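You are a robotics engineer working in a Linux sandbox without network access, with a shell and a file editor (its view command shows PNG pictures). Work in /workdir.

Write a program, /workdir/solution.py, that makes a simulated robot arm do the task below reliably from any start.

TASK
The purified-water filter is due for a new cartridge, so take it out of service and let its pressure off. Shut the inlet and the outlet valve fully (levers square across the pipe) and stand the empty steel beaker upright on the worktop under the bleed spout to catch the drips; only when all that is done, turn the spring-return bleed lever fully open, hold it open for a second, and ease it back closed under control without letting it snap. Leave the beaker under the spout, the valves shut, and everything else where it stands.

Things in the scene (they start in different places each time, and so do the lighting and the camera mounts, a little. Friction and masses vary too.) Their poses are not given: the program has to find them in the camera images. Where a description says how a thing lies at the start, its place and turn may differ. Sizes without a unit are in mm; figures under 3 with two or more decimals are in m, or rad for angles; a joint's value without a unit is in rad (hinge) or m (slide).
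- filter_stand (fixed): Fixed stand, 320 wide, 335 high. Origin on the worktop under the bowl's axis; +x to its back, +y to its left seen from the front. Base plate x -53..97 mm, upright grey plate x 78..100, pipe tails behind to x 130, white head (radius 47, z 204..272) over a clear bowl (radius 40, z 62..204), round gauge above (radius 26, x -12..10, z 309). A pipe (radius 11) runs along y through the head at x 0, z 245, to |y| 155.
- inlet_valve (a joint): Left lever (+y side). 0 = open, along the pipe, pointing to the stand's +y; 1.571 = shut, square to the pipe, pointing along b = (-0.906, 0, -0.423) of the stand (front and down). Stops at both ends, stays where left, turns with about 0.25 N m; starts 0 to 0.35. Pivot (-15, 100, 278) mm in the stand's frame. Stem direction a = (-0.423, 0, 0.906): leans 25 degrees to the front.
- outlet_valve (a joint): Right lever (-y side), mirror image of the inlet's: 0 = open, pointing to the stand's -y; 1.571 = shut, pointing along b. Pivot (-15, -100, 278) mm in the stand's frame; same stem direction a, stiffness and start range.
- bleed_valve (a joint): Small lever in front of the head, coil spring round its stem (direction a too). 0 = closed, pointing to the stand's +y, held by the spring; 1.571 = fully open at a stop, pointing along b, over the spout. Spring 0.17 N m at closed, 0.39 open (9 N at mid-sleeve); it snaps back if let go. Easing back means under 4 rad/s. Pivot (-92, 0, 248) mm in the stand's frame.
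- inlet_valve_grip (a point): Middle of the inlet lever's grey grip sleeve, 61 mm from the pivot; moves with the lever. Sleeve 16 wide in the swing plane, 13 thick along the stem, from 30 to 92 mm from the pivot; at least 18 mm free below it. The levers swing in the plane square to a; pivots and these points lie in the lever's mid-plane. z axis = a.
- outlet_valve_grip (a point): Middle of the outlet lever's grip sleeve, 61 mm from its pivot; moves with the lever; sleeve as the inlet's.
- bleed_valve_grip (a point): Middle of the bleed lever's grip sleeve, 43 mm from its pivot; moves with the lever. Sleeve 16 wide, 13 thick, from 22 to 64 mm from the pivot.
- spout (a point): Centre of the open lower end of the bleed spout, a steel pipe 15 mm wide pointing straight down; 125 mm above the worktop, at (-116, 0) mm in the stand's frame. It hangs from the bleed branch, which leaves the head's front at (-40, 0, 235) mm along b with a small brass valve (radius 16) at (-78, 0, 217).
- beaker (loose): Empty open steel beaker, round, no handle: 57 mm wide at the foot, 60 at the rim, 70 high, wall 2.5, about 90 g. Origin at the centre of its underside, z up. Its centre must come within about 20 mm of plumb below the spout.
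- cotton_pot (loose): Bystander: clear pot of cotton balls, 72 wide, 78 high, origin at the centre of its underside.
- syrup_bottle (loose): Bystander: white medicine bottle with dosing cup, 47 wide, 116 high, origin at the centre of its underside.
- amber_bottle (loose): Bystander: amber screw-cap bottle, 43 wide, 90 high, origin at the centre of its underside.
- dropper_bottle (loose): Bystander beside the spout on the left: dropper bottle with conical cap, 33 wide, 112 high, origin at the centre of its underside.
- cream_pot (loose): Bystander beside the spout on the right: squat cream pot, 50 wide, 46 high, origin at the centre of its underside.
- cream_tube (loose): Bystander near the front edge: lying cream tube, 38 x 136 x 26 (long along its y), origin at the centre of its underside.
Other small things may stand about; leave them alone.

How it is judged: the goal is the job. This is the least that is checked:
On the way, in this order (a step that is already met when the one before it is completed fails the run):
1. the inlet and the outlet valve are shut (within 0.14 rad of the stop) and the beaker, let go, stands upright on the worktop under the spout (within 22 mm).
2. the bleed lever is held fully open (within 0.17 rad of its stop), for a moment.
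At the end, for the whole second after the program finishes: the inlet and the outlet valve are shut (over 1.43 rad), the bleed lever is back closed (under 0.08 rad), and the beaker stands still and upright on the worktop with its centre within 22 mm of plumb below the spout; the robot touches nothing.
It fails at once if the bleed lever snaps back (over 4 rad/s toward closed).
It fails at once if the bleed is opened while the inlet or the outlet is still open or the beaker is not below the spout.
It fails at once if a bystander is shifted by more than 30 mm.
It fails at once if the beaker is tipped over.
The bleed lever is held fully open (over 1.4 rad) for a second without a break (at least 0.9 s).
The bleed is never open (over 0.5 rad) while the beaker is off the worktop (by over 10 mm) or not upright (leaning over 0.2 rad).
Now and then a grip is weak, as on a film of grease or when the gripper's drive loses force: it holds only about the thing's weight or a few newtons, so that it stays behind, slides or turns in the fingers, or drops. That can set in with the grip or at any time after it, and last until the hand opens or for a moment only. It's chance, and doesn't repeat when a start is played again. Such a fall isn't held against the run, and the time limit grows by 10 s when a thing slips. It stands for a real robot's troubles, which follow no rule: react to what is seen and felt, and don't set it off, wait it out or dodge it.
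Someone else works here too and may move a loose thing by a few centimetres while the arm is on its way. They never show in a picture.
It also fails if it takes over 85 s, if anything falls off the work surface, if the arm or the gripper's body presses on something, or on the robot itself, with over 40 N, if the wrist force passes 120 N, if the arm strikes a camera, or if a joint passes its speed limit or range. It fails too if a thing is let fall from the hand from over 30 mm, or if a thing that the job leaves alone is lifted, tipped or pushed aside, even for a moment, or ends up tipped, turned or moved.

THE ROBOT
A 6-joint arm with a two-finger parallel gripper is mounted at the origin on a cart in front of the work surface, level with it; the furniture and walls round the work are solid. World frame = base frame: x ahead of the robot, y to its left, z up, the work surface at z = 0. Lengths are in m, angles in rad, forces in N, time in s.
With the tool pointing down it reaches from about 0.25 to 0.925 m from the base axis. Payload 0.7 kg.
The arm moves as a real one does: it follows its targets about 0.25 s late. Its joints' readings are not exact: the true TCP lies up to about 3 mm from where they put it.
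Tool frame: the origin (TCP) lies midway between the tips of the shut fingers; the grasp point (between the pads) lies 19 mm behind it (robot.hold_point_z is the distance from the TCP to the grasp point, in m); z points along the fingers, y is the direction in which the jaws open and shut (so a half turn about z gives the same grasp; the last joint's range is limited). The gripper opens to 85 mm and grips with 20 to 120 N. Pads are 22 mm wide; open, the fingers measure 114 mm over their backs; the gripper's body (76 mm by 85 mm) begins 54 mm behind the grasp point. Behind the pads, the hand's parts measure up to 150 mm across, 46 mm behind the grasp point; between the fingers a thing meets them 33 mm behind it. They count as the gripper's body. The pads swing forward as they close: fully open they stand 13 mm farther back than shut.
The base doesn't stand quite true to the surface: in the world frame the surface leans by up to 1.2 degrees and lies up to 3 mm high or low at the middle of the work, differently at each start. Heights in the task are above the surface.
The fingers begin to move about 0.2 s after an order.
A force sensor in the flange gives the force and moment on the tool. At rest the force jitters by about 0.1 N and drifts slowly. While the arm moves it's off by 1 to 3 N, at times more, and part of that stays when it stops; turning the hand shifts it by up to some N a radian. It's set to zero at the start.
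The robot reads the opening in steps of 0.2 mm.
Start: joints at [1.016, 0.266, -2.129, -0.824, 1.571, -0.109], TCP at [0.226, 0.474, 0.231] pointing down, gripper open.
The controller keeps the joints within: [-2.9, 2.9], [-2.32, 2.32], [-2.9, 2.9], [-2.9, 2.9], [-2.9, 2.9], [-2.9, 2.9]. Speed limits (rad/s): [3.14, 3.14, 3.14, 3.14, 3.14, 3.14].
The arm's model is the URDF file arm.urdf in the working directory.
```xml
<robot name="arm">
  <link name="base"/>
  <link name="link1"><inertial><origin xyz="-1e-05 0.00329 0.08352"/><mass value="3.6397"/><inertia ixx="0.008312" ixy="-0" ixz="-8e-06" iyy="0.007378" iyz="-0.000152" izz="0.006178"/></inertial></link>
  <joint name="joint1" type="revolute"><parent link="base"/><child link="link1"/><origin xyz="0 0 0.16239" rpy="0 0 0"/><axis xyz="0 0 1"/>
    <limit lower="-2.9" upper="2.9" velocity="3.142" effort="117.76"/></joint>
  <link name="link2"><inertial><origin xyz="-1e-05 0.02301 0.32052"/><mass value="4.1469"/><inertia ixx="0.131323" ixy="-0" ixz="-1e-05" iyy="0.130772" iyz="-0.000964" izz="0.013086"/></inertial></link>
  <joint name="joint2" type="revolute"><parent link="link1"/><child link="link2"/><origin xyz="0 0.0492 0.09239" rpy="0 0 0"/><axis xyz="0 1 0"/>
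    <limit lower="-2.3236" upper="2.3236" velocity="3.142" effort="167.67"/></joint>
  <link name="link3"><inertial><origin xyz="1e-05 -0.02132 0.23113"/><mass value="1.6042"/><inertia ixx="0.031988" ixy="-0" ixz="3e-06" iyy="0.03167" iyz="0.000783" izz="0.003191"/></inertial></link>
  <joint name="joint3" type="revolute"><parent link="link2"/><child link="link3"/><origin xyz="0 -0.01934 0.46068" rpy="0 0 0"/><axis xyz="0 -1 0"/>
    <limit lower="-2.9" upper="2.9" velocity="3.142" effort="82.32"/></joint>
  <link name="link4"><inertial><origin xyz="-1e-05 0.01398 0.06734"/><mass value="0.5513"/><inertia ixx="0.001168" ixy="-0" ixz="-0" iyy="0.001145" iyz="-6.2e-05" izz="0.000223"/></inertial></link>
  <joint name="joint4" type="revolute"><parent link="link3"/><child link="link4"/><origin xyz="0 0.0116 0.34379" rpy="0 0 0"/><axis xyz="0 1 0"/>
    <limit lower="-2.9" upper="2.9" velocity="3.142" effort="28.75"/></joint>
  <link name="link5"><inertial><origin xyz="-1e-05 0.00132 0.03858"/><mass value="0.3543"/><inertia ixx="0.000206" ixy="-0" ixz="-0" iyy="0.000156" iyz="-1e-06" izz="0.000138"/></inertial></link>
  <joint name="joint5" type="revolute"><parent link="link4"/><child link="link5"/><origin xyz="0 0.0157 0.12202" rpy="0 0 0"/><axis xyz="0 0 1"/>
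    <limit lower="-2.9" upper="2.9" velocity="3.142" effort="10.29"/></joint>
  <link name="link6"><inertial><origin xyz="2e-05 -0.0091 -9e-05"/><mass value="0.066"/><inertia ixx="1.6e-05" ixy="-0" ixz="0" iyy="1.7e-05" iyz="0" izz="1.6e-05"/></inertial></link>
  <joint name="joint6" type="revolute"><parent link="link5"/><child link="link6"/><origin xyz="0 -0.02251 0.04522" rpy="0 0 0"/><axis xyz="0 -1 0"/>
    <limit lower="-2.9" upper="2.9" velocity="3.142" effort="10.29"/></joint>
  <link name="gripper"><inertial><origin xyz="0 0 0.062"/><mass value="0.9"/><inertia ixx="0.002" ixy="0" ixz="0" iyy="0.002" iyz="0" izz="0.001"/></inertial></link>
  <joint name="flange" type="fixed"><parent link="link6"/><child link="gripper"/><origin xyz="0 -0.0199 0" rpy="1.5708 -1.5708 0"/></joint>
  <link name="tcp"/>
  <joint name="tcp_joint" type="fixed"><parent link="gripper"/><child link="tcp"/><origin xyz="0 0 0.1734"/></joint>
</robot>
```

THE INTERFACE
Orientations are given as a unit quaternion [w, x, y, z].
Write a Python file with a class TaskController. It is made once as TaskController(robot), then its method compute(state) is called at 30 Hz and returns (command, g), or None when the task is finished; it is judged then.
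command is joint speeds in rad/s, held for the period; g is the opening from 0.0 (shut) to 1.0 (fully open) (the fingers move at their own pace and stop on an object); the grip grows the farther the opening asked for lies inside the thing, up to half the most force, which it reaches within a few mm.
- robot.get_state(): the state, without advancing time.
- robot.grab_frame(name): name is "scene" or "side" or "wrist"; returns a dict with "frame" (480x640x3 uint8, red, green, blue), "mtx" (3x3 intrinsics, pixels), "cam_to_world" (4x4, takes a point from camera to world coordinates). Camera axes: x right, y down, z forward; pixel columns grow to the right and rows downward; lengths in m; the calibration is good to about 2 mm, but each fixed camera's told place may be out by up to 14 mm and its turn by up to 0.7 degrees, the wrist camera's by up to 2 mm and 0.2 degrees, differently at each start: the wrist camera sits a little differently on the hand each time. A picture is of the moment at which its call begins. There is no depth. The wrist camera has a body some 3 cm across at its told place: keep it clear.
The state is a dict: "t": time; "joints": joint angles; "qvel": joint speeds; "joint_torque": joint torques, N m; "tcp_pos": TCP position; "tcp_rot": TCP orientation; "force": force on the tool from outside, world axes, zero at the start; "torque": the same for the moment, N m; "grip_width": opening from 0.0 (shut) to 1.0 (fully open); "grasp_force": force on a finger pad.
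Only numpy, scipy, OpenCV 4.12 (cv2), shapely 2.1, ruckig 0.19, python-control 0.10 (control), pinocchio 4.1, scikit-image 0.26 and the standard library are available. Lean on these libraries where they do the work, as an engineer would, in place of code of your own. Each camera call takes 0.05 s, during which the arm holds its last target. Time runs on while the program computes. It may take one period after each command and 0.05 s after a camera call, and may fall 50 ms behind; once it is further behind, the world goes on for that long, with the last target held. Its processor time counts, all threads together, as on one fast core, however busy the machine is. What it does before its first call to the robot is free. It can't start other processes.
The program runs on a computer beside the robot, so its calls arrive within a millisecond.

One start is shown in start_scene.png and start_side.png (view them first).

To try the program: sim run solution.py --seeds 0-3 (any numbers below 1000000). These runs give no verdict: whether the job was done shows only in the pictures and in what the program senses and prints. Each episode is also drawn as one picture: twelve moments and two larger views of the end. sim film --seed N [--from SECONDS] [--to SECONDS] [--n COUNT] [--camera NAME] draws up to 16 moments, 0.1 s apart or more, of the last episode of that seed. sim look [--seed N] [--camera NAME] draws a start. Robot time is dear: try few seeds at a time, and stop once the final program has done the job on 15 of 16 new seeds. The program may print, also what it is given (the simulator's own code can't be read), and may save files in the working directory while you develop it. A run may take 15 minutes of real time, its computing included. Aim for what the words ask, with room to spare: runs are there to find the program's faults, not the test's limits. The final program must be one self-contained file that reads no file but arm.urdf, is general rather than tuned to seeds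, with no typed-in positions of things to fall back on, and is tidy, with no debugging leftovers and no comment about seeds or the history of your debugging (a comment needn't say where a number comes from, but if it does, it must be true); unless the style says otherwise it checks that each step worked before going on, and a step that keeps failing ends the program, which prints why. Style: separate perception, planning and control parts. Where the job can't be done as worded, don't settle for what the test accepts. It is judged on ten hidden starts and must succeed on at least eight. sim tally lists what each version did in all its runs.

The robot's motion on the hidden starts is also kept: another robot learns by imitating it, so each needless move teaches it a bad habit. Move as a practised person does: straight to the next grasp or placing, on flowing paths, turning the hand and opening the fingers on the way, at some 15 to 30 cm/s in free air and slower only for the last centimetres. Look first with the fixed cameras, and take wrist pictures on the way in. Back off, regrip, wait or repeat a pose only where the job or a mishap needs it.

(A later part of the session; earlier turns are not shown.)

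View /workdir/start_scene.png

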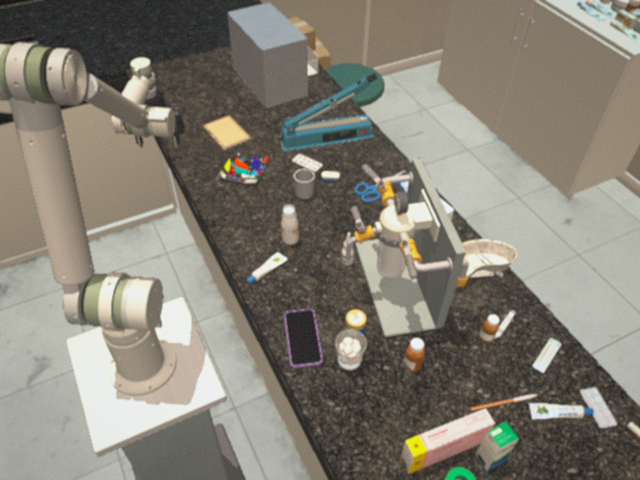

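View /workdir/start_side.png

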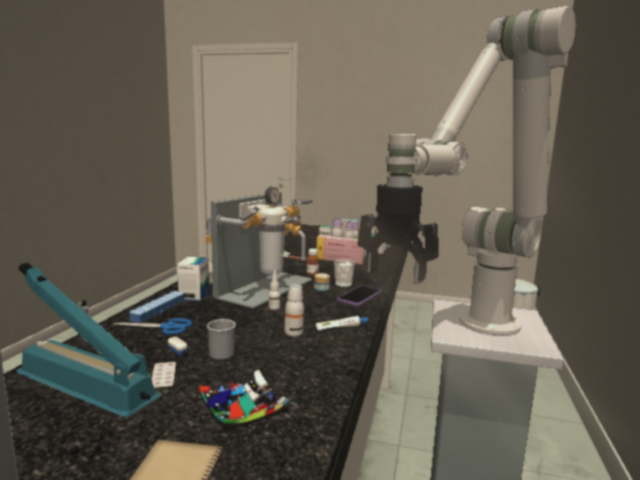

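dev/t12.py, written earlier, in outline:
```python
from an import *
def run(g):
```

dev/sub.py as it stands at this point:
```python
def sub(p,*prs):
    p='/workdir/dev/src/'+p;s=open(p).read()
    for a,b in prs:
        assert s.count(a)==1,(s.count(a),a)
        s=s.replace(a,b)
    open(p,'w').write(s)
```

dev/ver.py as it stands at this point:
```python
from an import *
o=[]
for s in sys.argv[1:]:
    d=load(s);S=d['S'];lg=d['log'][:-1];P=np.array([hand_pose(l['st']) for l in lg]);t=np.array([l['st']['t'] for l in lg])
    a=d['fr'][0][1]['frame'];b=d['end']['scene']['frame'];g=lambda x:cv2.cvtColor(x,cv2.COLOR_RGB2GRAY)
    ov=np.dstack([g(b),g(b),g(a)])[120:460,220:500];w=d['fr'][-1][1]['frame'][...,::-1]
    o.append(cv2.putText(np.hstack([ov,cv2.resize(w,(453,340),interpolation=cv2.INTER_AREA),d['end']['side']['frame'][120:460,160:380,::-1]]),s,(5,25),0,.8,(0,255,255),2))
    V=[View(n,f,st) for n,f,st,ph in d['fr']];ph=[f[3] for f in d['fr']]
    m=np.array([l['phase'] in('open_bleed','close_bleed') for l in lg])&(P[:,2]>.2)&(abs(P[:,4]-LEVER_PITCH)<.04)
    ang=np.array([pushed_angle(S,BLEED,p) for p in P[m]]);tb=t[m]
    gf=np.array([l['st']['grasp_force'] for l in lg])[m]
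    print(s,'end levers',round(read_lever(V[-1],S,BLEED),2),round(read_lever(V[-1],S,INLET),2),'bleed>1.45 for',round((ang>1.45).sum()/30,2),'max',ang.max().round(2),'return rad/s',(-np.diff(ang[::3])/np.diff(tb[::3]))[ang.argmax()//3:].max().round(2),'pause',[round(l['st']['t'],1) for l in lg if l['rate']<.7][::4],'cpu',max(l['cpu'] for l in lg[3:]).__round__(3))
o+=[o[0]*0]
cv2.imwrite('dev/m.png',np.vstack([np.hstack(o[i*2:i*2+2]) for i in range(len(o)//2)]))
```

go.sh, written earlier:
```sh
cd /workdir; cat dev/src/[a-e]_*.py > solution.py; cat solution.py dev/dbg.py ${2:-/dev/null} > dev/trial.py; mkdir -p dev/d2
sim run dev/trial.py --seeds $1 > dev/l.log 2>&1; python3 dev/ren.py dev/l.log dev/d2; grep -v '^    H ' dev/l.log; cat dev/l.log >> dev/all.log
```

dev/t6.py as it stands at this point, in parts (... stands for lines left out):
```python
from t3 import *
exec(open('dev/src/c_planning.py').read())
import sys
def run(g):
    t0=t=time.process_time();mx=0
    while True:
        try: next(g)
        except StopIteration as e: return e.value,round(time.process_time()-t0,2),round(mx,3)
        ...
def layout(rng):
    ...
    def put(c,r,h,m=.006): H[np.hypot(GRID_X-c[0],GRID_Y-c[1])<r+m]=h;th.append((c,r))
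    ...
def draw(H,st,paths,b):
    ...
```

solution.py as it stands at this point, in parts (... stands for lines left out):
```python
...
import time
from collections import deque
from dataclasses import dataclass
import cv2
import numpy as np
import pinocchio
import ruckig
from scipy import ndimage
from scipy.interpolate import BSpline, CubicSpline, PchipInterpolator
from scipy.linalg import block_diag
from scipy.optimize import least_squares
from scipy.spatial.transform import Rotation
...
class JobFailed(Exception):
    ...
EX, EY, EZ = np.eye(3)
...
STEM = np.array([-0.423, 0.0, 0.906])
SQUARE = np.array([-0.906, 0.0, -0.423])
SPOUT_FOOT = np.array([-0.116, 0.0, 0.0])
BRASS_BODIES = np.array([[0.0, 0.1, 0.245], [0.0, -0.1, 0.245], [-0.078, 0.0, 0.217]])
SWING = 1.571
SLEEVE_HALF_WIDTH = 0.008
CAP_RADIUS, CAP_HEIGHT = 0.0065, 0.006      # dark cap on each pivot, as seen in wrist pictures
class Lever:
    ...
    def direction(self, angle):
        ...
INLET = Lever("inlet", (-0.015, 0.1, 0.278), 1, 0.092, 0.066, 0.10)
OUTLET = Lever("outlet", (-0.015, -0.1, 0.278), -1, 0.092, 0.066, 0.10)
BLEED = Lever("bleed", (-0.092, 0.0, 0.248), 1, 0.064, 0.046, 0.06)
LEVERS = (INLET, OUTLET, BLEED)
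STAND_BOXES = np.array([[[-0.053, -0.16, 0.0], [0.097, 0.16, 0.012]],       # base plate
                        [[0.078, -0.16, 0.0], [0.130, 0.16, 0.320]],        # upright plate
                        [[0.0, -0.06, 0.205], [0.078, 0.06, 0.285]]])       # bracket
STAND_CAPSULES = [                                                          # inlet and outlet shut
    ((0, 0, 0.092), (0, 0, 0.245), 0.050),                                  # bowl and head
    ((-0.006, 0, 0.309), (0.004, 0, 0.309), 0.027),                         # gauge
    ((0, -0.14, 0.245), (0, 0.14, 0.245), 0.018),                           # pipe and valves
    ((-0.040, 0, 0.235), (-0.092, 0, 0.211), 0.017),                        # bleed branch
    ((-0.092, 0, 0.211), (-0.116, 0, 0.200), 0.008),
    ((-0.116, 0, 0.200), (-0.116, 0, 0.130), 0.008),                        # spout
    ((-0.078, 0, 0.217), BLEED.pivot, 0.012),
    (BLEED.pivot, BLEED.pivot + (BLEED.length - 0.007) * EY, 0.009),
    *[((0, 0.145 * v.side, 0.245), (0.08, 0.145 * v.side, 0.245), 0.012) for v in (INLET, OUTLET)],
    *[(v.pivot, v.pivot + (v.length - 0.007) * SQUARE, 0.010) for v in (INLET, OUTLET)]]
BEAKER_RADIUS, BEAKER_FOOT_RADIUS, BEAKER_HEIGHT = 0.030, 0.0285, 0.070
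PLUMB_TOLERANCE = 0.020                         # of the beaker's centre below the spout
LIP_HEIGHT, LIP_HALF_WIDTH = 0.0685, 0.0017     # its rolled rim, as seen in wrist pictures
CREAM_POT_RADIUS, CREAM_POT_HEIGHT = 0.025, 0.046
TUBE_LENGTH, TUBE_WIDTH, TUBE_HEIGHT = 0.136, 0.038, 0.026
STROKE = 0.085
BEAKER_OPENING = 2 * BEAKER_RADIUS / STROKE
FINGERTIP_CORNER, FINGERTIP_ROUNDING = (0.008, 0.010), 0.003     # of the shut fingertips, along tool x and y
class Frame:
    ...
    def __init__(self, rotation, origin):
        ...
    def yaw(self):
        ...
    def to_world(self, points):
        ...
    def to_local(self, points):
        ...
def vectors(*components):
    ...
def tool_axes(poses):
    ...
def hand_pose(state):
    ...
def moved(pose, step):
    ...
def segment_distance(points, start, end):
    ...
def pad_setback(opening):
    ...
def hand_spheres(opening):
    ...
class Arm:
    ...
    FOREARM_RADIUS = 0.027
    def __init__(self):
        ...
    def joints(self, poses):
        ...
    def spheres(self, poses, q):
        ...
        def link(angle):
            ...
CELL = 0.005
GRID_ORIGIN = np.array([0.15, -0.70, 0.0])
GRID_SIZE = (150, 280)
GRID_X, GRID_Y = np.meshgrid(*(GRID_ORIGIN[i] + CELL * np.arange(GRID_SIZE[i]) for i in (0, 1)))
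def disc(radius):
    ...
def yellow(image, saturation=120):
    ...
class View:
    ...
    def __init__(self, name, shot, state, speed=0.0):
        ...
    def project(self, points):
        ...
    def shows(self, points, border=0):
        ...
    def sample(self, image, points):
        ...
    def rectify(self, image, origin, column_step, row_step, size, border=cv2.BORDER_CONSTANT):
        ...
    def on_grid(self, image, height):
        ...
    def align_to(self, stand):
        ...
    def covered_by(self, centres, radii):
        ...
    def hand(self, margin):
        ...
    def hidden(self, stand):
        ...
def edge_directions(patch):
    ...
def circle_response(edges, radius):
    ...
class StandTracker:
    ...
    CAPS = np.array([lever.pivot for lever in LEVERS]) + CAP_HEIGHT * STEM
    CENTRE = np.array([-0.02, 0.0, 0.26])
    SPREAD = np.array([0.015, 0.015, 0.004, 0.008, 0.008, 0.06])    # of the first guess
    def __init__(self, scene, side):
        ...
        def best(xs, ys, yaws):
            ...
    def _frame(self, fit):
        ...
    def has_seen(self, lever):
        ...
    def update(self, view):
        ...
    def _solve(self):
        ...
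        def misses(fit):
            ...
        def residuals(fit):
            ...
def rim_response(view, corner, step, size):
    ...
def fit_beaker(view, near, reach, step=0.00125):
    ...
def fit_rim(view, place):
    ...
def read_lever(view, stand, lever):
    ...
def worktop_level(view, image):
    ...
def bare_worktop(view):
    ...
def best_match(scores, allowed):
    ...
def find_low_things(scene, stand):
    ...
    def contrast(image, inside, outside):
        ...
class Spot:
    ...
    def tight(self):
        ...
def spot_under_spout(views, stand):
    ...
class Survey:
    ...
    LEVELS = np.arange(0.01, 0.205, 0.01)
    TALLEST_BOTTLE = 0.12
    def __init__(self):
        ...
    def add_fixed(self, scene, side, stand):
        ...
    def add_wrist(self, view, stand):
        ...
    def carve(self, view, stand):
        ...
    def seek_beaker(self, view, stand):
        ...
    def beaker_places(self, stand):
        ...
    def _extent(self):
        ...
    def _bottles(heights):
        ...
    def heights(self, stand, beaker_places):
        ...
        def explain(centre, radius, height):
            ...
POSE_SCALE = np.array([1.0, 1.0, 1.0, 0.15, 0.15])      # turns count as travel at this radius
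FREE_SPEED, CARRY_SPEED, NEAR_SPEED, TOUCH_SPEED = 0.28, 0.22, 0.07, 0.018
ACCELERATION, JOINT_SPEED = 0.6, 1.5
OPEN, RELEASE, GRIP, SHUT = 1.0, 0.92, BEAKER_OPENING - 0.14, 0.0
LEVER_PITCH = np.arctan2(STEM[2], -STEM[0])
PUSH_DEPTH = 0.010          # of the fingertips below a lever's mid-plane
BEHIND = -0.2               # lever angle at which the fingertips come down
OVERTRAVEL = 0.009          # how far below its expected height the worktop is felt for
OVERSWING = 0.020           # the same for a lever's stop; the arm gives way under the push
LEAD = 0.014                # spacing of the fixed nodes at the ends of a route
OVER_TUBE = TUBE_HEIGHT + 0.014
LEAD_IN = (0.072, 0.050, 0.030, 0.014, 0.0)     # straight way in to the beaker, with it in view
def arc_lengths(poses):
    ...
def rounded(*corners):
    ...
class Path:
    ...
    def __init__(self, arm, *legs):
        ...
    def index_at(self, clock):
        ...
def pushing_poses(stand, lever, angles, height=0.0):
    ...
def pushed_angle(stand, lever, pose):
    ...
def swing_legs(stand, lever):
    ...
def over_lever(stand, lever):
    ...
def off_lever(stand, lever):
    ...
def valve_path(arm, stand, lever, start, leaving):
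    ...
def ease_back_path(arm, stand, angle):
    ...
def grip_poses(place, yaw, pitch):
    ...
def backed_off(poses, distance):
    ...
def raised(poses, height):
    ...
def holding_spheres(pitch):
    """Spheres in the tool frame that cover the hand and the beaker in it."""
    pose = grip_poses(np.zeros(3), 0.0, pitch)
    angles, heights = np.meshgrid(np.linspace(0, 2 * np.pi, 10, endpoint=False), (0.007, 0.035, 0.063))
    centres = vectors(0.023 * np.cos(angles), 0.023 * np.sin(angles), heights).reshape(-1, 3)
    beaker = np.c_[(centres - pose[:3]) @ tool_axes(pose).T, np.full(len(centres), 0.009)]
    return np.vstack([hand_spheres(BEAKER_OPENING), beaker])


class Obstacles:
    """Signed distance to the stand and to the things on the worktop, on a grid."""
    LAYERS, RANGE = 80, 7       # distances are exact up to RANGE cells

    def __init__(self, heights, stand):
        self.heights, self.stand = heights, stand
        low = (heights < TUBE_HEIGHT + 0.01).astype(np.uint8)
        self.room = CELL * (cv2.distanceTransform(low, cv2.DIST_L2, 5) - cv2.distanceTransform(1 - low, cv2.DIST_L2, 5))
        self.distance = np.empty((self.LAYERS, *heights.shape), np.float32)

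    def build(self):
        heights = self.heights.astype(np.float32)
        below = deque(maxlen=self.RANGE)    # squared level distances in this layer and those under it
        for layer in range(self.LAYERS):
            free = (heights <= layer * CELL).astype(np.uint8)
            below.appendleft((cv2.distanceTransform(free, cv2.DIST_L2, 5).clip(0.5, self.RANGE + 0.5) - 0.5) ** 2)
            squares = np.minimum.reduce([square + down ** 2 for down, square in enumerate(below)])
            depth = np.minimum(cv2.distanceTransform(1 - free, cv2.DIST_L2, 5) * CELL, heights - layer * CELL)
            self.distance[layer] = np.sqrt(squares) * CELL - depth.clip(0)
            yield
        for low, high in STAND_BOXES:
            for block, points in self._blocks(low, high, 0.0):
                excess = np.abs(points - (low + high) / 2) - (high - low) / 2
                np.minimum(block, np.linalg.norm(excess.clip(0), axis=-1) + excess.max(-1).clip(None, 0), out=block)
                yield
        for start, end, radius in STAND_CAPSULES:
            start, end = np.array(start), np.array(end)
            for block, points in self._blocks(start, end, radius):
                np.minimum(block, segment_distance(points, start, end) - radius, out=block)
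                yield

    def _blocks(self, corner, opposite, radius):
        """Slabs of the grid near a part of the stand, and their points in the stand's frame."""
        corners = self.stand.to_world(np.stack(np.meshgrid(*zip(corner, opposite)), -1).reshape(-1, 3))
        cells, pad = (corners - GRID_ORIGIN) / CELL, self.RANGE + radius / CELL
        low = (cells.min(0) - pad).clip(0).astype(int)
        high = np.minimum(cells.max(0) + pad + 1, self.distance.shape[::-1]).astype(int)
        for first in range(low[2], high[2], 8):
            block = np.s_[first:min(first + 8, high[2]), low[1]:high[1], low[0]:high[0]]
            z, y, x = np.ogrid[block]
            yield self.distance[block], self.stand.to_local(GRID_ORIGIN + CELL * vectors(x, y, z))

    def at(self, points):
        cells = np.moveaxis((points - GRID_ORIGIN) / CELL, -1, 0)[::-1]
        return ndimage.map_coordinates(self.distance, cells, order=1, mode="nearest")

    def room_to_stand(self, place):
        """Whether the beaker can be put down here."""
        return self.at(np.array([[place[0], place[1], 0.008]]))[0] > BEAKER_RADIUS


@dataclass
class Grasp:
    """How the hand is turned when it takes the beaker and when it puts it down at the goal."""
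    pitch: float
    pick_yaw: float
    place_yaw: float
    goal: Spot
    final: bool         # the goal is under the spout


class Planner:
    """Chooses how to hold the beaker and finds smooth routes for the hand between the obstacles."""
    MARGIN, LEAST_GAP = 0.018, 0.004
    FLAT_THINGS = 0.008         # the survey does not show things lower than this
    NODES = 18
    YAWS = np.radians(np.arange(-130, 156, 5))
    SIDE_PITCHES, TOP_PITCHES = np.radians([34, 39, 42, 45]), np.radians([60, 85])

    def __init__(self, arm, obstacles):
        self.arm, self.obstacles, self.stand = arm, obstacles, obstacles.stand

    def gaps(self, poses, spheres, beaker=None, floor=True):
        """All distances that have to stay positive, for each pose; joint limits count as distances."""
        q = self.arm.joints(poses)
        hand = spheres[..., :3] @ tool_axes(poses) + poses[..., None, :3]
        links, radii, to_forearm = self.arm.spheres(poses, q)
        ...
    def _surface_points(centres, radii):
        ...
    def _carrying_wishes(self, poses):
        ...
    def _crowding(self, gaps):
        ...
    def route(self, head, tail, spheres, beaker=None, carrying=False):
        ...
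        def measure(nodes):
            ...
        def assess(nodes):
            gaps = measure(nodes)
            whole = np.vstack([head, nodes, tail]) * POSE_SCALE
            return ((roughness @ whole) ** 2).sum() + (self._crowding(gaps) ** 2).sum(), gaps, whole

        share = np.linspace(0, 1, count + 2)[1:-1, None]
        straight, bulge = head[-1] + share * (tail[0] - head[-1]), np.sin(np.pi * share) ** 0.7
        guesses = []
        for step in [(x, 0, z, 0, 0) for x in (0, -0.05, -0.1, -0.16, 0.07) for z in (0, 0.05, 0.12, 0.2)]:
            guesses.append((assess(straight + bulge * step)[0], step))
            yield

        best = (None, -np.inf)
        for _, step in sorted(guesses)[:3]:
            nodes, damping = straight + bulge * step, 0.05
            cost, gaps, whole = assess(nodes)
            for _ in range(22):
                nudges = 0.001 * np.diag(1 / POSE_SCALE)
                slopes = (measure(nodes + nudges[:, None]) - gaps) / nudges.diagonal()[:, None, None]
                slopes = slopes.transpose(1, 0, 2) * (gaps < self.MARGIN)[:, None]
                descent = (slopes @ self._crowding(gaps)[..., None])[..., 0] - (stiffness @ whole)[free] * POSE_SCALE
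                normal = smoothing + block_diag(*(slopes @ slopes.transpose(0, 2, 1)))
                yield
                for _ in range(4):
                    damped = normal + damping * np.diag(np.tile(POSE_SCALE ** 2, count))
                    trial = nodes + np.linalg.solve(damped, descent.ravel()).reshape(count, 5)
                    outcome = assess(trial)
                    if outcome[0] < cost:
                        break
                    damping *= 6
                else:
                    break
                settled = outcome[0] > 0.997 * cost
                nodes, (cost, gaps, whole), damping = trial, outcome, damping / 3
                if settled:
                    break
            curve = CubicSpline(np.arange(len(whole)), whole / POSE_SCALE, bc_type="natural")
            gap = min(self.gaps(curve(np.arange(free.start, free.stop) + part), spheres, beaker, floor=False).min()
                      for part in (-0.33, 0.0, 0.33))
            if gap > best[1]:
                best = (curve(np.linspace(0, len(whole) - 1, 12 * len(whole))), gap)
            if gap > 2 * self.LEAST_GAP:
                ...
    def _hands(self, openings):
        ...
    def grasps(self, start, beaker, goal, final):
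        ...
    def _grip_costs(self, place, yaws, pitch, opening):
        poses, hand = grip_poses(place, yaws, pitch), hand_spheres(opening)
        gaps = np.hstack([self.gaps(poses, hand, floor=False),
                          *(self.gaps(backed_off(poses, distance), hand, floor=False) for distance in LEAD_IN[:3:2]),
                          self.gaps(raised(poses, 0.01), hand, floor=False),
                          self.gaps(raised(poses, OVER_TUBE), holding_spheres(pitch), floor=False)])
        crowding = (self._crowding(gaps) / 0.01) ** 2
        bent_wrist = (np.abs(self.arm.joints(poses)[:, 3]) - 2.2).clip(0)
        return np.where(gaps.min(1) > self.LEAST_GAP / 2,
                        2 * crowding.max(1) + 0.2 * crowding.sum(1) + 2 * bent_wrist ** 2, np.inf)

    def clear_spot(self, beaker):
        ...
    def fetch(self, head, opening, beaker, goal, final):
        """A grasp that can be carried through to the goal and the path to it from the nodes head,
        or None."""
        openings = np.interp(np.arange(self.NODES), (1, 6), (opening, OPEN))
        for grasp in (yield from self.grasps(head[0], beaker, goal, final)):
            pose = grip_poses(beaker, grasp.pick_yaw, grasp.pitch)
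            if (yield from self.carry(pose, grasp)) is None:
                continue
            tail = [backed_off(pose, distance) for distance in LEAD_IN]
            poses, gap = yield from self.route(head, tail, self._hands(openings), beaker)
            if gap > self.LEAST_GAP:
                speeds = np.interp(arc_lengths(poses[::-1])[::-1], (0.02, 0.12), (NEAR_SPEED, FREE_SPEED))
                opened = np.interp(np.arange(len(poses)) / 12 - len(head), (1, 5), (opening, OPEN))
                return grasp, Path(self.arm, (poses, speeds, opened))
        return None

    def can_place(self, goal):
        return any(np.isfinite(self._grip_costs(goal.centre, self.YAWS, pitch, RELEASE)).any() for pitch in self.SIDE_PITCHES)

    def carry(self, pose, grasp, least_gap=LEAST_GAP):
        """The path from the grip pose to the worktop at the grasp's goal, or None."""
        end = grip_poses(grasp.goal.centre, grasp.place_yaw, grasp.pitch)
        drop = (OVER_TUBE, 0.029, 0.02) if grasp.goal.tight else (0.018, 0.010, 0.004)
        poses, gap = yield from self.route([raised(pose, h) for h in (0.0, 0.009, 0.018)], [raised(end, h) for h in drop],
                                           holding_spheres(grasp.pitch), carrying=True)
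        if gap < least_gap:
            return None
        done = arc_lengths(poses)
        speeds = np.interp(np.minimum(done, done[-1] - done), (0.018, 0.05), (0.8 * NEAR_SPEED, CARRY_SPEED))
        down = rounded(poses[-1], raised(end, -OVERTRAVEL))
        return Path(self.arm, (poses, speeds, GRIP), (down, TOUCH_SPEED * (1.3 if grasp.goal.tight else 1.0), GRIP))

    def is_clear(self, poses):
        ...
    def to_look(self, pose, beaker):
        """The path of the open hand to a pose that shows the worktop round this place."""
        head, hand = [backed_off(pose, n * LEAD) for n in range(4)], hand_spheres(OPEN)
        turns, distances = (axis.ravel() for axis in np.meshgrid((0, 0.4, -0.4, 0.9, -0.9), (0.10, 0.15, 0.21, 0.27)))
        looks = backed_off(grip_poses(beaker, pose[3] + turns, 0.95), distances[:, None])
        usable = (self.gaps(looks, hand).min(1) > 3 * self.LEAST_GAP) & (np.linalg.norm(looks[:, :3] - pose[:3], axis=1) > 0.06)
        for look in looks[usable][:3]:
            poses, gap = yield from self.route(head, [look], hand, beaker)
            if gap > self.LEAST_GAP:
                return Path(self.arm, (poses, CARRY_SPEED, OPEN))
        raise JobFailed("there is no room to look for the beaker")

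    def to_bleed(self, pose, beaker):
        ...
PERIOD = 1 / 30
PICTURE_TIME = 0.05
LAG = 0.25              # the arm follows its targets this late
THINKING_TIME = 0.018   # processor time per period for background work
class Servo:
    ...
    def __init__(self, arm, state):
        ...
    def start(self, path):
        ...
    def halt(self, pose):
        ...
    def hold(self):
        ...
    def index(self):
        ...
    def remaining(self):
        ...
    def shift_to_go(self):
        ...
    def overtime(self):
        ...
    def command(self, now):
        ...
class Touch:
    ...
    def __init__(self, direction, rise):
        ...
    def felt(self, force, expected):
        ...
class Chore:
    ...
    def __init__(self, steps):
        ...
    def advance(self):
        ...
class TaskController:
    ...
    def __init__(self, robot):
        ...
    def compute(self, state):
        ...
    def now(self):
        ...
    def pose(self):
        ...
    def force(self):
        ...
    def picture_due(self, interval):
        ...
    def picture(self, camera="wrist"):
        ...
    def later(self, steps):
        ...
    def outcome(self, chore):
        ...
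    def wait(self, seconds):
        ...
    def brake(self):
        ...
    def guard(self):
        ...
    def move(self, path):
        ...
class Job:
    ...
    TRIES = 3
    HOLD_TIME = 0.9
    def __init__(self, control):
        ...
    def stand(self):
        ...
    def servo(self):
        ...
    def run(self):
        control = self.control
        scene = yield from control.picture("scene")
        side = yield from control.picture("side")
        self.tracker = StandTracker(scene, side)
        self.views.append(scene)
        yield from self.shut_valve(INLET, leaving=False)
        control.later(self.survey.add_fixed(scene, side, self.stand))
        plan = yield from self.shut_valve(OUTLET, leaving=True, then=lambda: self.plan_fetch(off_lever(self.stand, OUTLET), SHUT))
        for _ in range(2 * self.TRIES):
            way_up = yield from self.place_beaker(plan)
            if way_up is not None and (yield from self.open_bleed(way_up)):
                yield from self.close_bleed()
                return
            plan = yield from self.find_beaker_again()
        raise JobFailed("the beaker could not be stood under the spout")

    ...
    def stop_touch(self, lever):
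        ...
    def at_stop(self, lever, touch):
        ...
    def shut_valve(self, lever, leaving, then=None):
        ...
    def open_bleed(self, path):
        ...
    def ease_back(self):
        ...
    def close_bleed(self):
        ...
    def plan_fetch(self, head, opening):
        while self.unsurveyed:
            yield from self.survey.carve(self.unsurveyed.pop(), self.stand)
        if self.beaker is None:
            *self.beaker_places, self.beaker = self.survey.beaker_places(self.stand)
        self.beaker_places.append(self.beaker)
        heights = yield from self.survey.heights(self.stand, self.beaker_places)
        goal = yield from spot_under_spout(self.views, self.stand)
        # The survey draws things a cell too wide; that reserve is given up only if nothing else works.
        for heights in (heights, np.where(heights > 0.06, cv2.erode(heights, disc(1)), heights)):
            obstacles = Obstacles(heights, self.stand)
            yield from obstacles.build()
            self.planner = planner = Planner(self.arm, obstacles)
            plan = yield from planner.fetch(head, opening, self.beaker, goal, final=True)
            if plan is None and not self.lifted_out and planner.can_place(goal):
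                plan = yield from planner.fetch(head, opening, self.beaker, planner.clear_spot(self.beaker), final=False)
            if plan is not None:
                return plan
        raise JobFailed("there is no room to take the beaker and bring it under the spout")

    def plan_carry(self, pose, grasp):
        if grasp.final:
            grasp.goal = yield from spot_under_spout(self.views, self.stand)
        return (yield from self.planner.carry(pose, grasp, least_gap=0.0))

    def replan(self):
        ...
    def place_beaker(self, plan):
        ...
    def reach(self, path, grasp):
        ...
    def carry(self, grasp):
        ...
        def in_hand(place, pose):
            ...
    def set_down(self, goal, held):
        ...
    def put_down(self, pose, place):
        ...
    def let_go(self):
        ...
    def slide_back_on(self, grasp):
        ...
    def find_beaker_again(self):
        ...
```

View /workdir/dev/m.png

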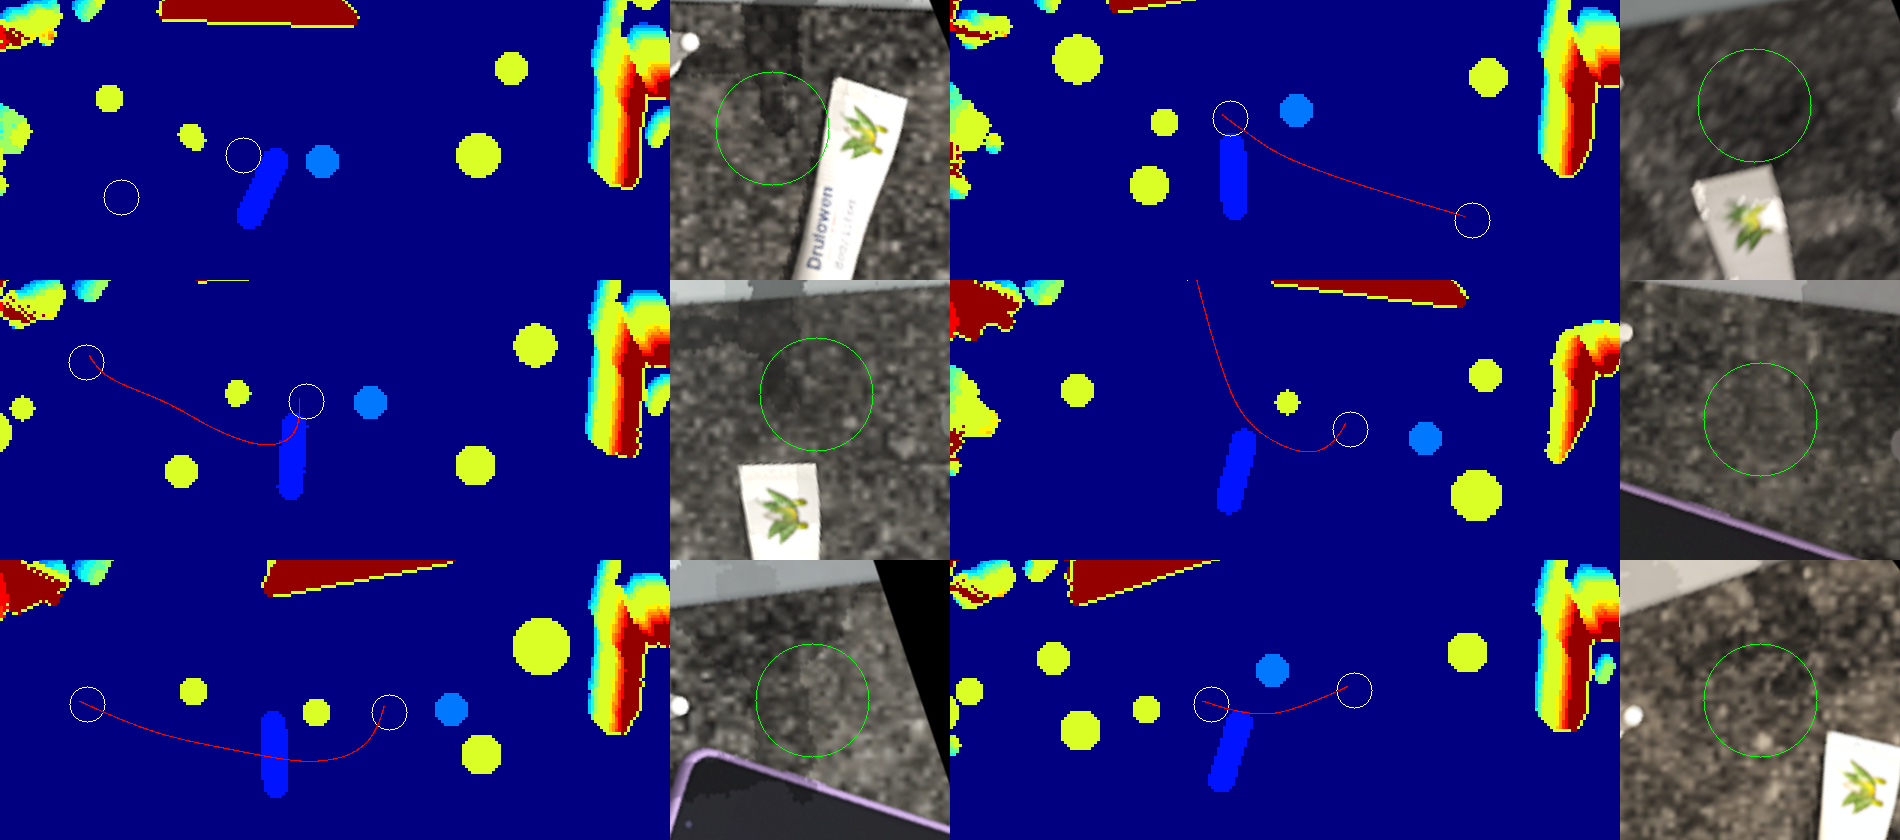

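```bash
cd /workdir/dev; cat > t16.py <<'E'
from t12 import *
def rep(s):
    d=load(s);fr=[f for f in d['fr'] if f[3] in('','shut_valve')];T=np.array([l['st']['t'] for l in d['log']]);sp=np.linalg.norm(np.gradient(np.array([l['st']['tcp_pos'] for l in d['log']]),T,axis=0),axis=1)
    V=[View(n,f,st,np.interp(st['t'],T,sp)) for n,f,st,ph in fr[:20]];tr=StandTracker(*V[:2])
    for v in V[2:]: tr.update(v)
    S=tr.frame
    sv=Survey();run(sv.add_fixed(V[0],V[1],S))
    for v in V[2:]: run(sv.add_wrist(v,S))
    B=sv.beaker_places(S);b=B[-1];H=run(sv.heights(S,B));O=Obstacles(H,S);run(O.build());P=Planner(Arm(),O);G=run(spot_under_spout([V[0]]+V[2:],S))
    return d,V,S,sv,b,H,P,G
if __name__=='__main__':
  for s in sys.argv[1:]:
    d,V,S,sv,b,H,P,G=rep(s);print(s,b,S.origin,S.yaw,S.to_local(G.centre)-SPOUT_FOOT)
    yaws=np.radians(np.arange(-100,131,10));print('  ',np.degrees(yaws).round().astype(int))
    for p in (34,39,45):
        poses=grip_poses(G.centre,yaws,np.radians(p));A=P.gaps(poses,hand_spheres(RELEASE),floor=False);B=P.gaps(raised(poses,OVER_TUBE),holding_spheres(np.radians(p)),floor=False);C=P.gaps(backed_off(poses,.03),hand_spheres(RELEASE),floor=False)
        for X in (A,B,C): print(p,(X.min(1)*1000).astype(int),'\n  ',X.argmin(1))
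E
python3 t16.py 7; python3 t16.py 25 | head -1; cd ..; sim look --seed 7 --camera scene
```

```text
7 [0.3871 0.347  0.0032] [0.568  0.1215 0.0034] -0.035877500680601124 [ 0.0053  0.0192 -0.    ]
   [-100  -90  -80  -70  -60  -50  -40  -30  -20  -10    0   10   20   30   40   50   60   70   80   90  100  110  120  130]
34 [-33 -33 -27 -27 -23 -25 -19  -7 -15 -26 -34 -37 -38 -34 -26 -24  -6   6  -1 -11 -18 -21 -25 -29] 
   [ 35  31  31  27  25  19  17  17 134 134 134 134 134 134 134  47  47  41  16  16  16  18  26  26]
34 [-14 -16 -12  -7  -9  -9  -8   0 -13 -24 -32 -36 -36 -33 -24 -24   0   0   0  -9 -16 -22 -25 -29] 
   [ 43  43  43  31  19  19  19  19 164 164 164 164 164 164 164  77  77  41  41  16  18  18  26  26]
34 [-34 -28 -21 -29 -25 -18  -7   0 -18 -31 -40 -45 -45 -41 -32 -24  -4  14   9  -2 -16 -28 -38 -42] 
   [ 31  31  23  19  17  13  13 134 134 134 134 134 134 134 134  47  47  28  12  16  16  16  18  26]
39 [-32 -31 -27 -24 -23 -24 -19  -8  -9 -20 -27 -31 -31 -27 -19 -21   0   0  -2 -12 -18 -21 -24 -26] 
   [ 35  31  31  27  27  19  17  17 134 134 134 134 134 134 134  47  46  46  16  16  16  18  26  26]
39 [-12 -14 -12  -3  -5  -5  -5   0  -5 -17 -24 -28 -29 -25 -17 -17  -3  -4  -4  -9 -16 -21 -25 -26] 
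   [ 43  43  43  31  19  19  19  19 164 164 164 164 164 164  77  77  41  41  41  16  18  18  82  26]
39 [-28 -28 -18 -26 -27 -19  -8   2 -10 -24 -33 -37 -38 -33 -24 -22   6  14   7  -4 -17 -28 -36 -40] 
   [ 31  31  23  19  19  17  13  13 134 134 134 134 134 134 134  47  47  28  12  16  16  18  18  26]
45 [-21 -28 -25 -20 -22 -22 -19 -10   0 -10 -17 -21 -21 -17 -17 -11 -13 -14 -14 -13 -18 -21 -22 -23] 
   [ 35  31  31  27  27  19  19  17 134 134 134 134 134 134  47  46  46  46  46  16  18  18  26  26]
45 [-10  -6  -2   1  -1  -2  -2   1   4  -6 -14 -17 -17 -13 -16  -6  -9 -11 -10 -10 -16 -20 -22 -28] 
   [ 46  46  43  19  19  19  19  19 164 164 164 164 164 164  77  41  41  41  41  16  18  18  26  81]
45 [-23 -19 -14 -21 -23 -18  -9   0   0 -13 -22 -26 -26 -22 -17 -11   7   6   4  -7 -18 -28 -33 -37] 
   [ 43  43  31  19  19  19  13  13 134 134 134 134 134 134  47  47  41  41  46  16  16  18  18  26]
25 [ 0.7464  0.155  -0.0036] [ 0.5818 -0.1327  0.    ] -0.13101382864327543 [ 0. -0.  0.]
picture: /workdir/pics/look_13.png
```

```bash
cd /workdir/dev; grep -n "LEAST_GAP\|least_gap" src/*.py; python3 - <<'E'
from sub import sub
import re
sub('c_planning.py',
('''    MARGIN, LEAST_GAP = 0.018, 0.004
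''','''    MARGIN, GOOD_GAP = 0.018, 0.008
'''),
('''    def __init__(self, arm, obstacles):
        self.arm, self.obstacles, self.stand = arm, obstacles, obstacles.stand
''','''    def __init__(self, arm, obstacles, least_gap):
        self.arm, self.obstacles, self.stand, self.least_gap = arm, obstacles, obstacles.stand, least_gap
'''),
('if gap > 2 * self.LEAST_GAP:','if gap > self.GOOD_GAP:'),
('gaps.min(1) > self.LEAST_GAP / 2,','gaps.min(1) > min(self.least_gap, 0.002),'),
('''            if (yield from self.carry(pose, grasp)) is None:''','''            if (yield from self.carry(pose, grasp, self.least_gap)) is None:'''),
('def carry(self, pose, grasp, least_gap=LEAST_GAP):','def carry(self, pose, grasp, least_gap):'),
('> 3 * self.LEAST_GAP)','> 1.5 * self.GOOD_GAP)'),
)
s=open('src/c_planning.py').read().replace('self.LEAST_GAP','self.least_gap');open('src/c_planning.py','w').write(s)
sub('e_job.py',
('''        # The survey draws things a cell too wide; that reserve is given up only if nothing else works.
        for heights in (heights, np.where(heights > 0.06, cv2.erode(heights, disc(1)), heights)):
            obstacles = Obstacles(heights, self.stand)
            yield from obstacles.build()
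            self.planner = planner = Planner(self.arm, obstacles)
            plan = yield from planner.fetch(head, opening, self.beaker, goal, final=True)
            if plan is None and not self.lifted_out and planner.can_place(goal):
                plan = yield from planner.fetch(head, opening, self.beaker, planner.clear_spot(self.beaker), final=False)
            if plan is not None:
                return plan
''','''        obstacles = Obstacles(heights, self.stand)
        yield from obstacles.build()
        # Things and hand are drawn a little too large; that reserve is given up only if nothing else works.
        for least_gap in (0.004, 0.001, -0.002):
            self.planner = planner = Planner(self.arm, obstacles, least_gap)
            plan = yield from planner.fetch(head, opening, self.beaker, goal, final=True)
            if plan is None and least_gap < 0.004 and not self.lifted_out and planner.can_place(goal):
                plan = yield from planner.fetch(head, opening, self.beaker, planner.clear_spot(self.beaker), final=False)
            if plan is not None:
                return plan
'''),
('least_gap=0.0))','self.planner.least_gap - 0.004))'),
)
E
cd ..; cat dev/src/[a-e]_*.py > solution.py; cd dev; sed -i 's/Planner(Arm(),O)/Planner(Arm(),O,.004)/' t12.py t16.py
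cat > t17.py <<'E'
from t16 import *
o=[]
for s in sys.argv[1:]:
    d,V,S,sv,b,H,P,G=rep(s)
    for lg in (.004,.001,-.002):
        P.least_gap=lg;t=time.process_time();r=run(P.fetch(off_lever(S,OUTLET),SHUT,b,G,True));t=time.process_time()-t
        c=r and run(P.carry(r[1].poses[-1],r[0],-1))
        print(s,lg,round(t,2),P.can_place(G),r and (np.degrees([r[0].pitch,r[0].pick_yaw,r[0].place_yaw]).round(),P.gaps(c.poses[:-40],holding_spheres(r[0].pitch),floor=False).min().round(4),c.poses[:,2].max().round(3),c.duration.round(1),r[1].duration.round(1)))
        if r: break
E
python3 t17.py 7 11 13 25 6 8 0 2 4 5
```

```text
src/c_planning.py:210:    MARGIN, LEAST_GAP = 0.018, 0.004
src/c_planning.py:310:            if gap > 2 * self.LEAST_GAP:
src/c_planning.py:345:        return np.where(gaps.min(1) > self.LEAST_GAP / 2,
src/c_planning.py:367:            if gap > self.LEAST_GAP:
src/c_planning.py:376:    def carry(self, pose, grasp, least_gap=LEAST_GAP):
src/c_planning.py:382:        if gap < least_gap:
src/c_planning.py:391:        return self.gaps(poses, hand_spheres(OPEN), floor=False).min() > self.LEAST_GAP
src/c_planning.py:398:        usable = (self.gaps(looks, hand).min(1) > 3 * self.LEAST_GAP) & (np.linalg.norm(looks[:, :3] - pose[:3], axis=1) > 0.06)
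src/c_planning.py:401:            if gap > self.LEAST_GAP:
src/c_planning.py:410:        if gap < self.LEAST_GAP:
src/e_job.py:161:        return (yield from self.planner.carry(pose, grasp, least_gap=0.0))
7 0.004 0.08 False None
7 0.001 0.08 False None
7 -0.002 0.45 True (array([34., 90., 65.]), np.float64(-0.0007), np.float64(0.088), np.float64(3.7), np.float64(3.1))
11 0.004 0.25 True (array([34., 65., 65.]), np.float64(0.0014), np.float64(0.087), np.float64(4.3), np.float64(3.2))
13 0.004 0.32 True (array([ 42., -25.,  70.]), np.float64(0.0046), np.float64(0.138), np.float64(4.9), np.float64(3.5))
25 0.004 0.34 True (array([ 39., -25.,  40.]), np.float64(0.0054), np.float64(0.153), np.float64(4.4), np.float64(3.4))
6 0.004 0.29 True (array([39., 65., 40.]), np.float64(0.0126), np.float64(0.126), np.float64(5.1), np.float64(3.7))
8 0.004 0.25 True (array([34., 70., 70.]), np.float64(0.0092), np.float64(0.092), np.float64(3.5), np.float64(2.7))
0 0.004 0.2 True (array([39., 30., 45.]), np.float64(0.014), np.float64(0.094), np.float64(2.9), np.float64(2.4))
2 0.004 0.21 True (array([ 39., -45., -45.]), np.float64(0.0139), np.float64(0.17), np.float64(3.4), np.float64(3.2))
4 0.004 0.22 True (array([ 39., -45., -30.]), np.float64(0.0127), np.float64(0.113), np.float64(2.8), np.float64(3.0))
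5 0.004 0.3 True (array([42., 30., 30.]), np.float64(0.0074), np.float64(0.177), np.float64(3.8), np.float64(2.4))
```

```bash
cd /workdir; bash dev/go.sh 4,6,7,11; cd dev; python3 ver.py 4 6 7 11
```

```text
seed 4: ran (24.44 s, 0.19 s of it while the program computed)
  peaks (forces smoothed over 0.04 s; joint_speed as a share of its limit): {'wrist_N': 33.65, 'joint_speed': 0.49}
  printed:
      stop inlet 1.565
      [0.17-4.68] shut_valve    
      stop outlet 1.555
      [4.68-8.45] shut_valve  [0.5782 0.2973 0.0058]  
      [8.45-11.52] reach there [0.5785 0.3004 0.0006] [ 39. -45. -30.] 
      [11.52-14.83] carry placed [ 0.5421  0.106  -0.0017]  
      stop bleed 1.575
      [15.10-19.17] open_bleed True [5.418e-01 1.063e-01 5.000e-04]  [0.2 0.5 0.4]
    Done at 22.9 s: valves shut, beaker under the spout, pressure let off.
      [19.17-22.85] close_bleed  [5.418e-01 1.063e-01 5.000e-04]  
seed 6: ran (26.73 s)
  peaks (forces smoothed over 0.04 s; joint_speed as a share of its limit): {'wrist_N': 27.98, 'joint_speed': 0.49}
  printed:
      stop inlet 1.495
      [0.17-4.32] shut_valve    
      stop outlet 1.575
      [4.32-8.12] shut_valve  [0.4752 0.404  0.005 ]  
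      [8.12-11.92] reach there [0.4746 0.4037 0.0041] [39. 65. 65.] 
      [11.92-17.25] carry placed [ 0.464  -0.0929  0.0019]  
      stop bleed 1.565
      [17.52-21.68] open_bleed True [ 0.4644 -0.0939  0.002 ]  [ 9.8 -3.3 -0.4]
    Done at 25.3 s: valves shut, beaker under the spout, pressure let off.
      [21.68-25.33] close_bleed  [ 0.4644 -0.0939  0.002 ]  
seed 7: ran (24.25 s)
  peaks (forces smoothed over 0.04 s; joint_speed as a share of its limit): {'wrist_N': 34.36, 'joint_speed': 0.48}
  printed:
      stop inlet 1.515
      [0.17-4.07] shut_valve    
      stop outlet 1.555
      [4.07-7.83] shut_valve  [0.3871 0.3471 0.0045]  
      [7.83-11.02] reach there [0.3863 0.3485 0.0063] [ 42. -25. -25.] 
      [11.02-14.77] carry placed [0.4588 0.1454 0.0006]  
      stop bleed 1.575
      [15.03-19.13] open_bleed True [0.4583 0.146  0.0022]  [ 5.3 19.8 -0.8]
    Stopping at 22.8 s: the bleed lever seems to have stayed at 1.13 rad.
seed 11: ran (25.87 s)
  peaks (forces smoothed over 0.04 s; joint_speed as a share of its limit): {'wrist_N': 25.77, 'joint_speed': 0.49}
  printed:
      stop inlet 1.614
      [0.17-4.52] shut_valve    
      stop outlet 1.565
      [4.52-8.28] shut_valve  [ 0.345 -0.315 -0.004]  
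      [8.28-11.60] reach there [ 0.3467 -0.32   -0.0057] [34. 65. 65.] 
      [11.60-16.45] carry placed [ 0.5159  0.0843 -0.0046]  
      stop bleed 1.535
      [16.72-20.82] open_bleed True [ 0.5162  0.0843 -0.0053]  [15.4  1.2 -1.4]
    Done at 24.5 s: valves shut, beaker under the spout, pressure let off.
      [20.82-24.47] close_bleed  [ 0.5162  0.0843 -0.0053]  
seed 4 drawn, picture: /workdir/pics/film_56_4.png
seed 6 drawn, picture: /workdir/pics/film_56_6.png
seed 7 drawn, picture: /workdir/pics/film_56_7.png
seed 11 drawn, picture: /workdir/pics/film_56_11.png
4 run
4 end levers 0.04 1.55 bleed>1.45 for 1.67 max 1.57 return rad/s 1.29 pause [] cpu 0.054
6 end levers -0.0 1.55 bleed>1.45 for 1.57 max 1.56 return rad/s 1.39 pause [] cpu 0.064
7 end levers 1.13 1.55 bleed>1.45 for 1.7 max 1.58 return rad/s 1.39 pause [] cpu 0.063
11 end levers -0.02 1.59 bleed>1.45 for 1.5 max 1.54 return rad/s 1.39 pause [2.1, 2.2] cpu 0.061
```

View /workdir/dev/m.png

View /workdir/pics/film_56_7.png

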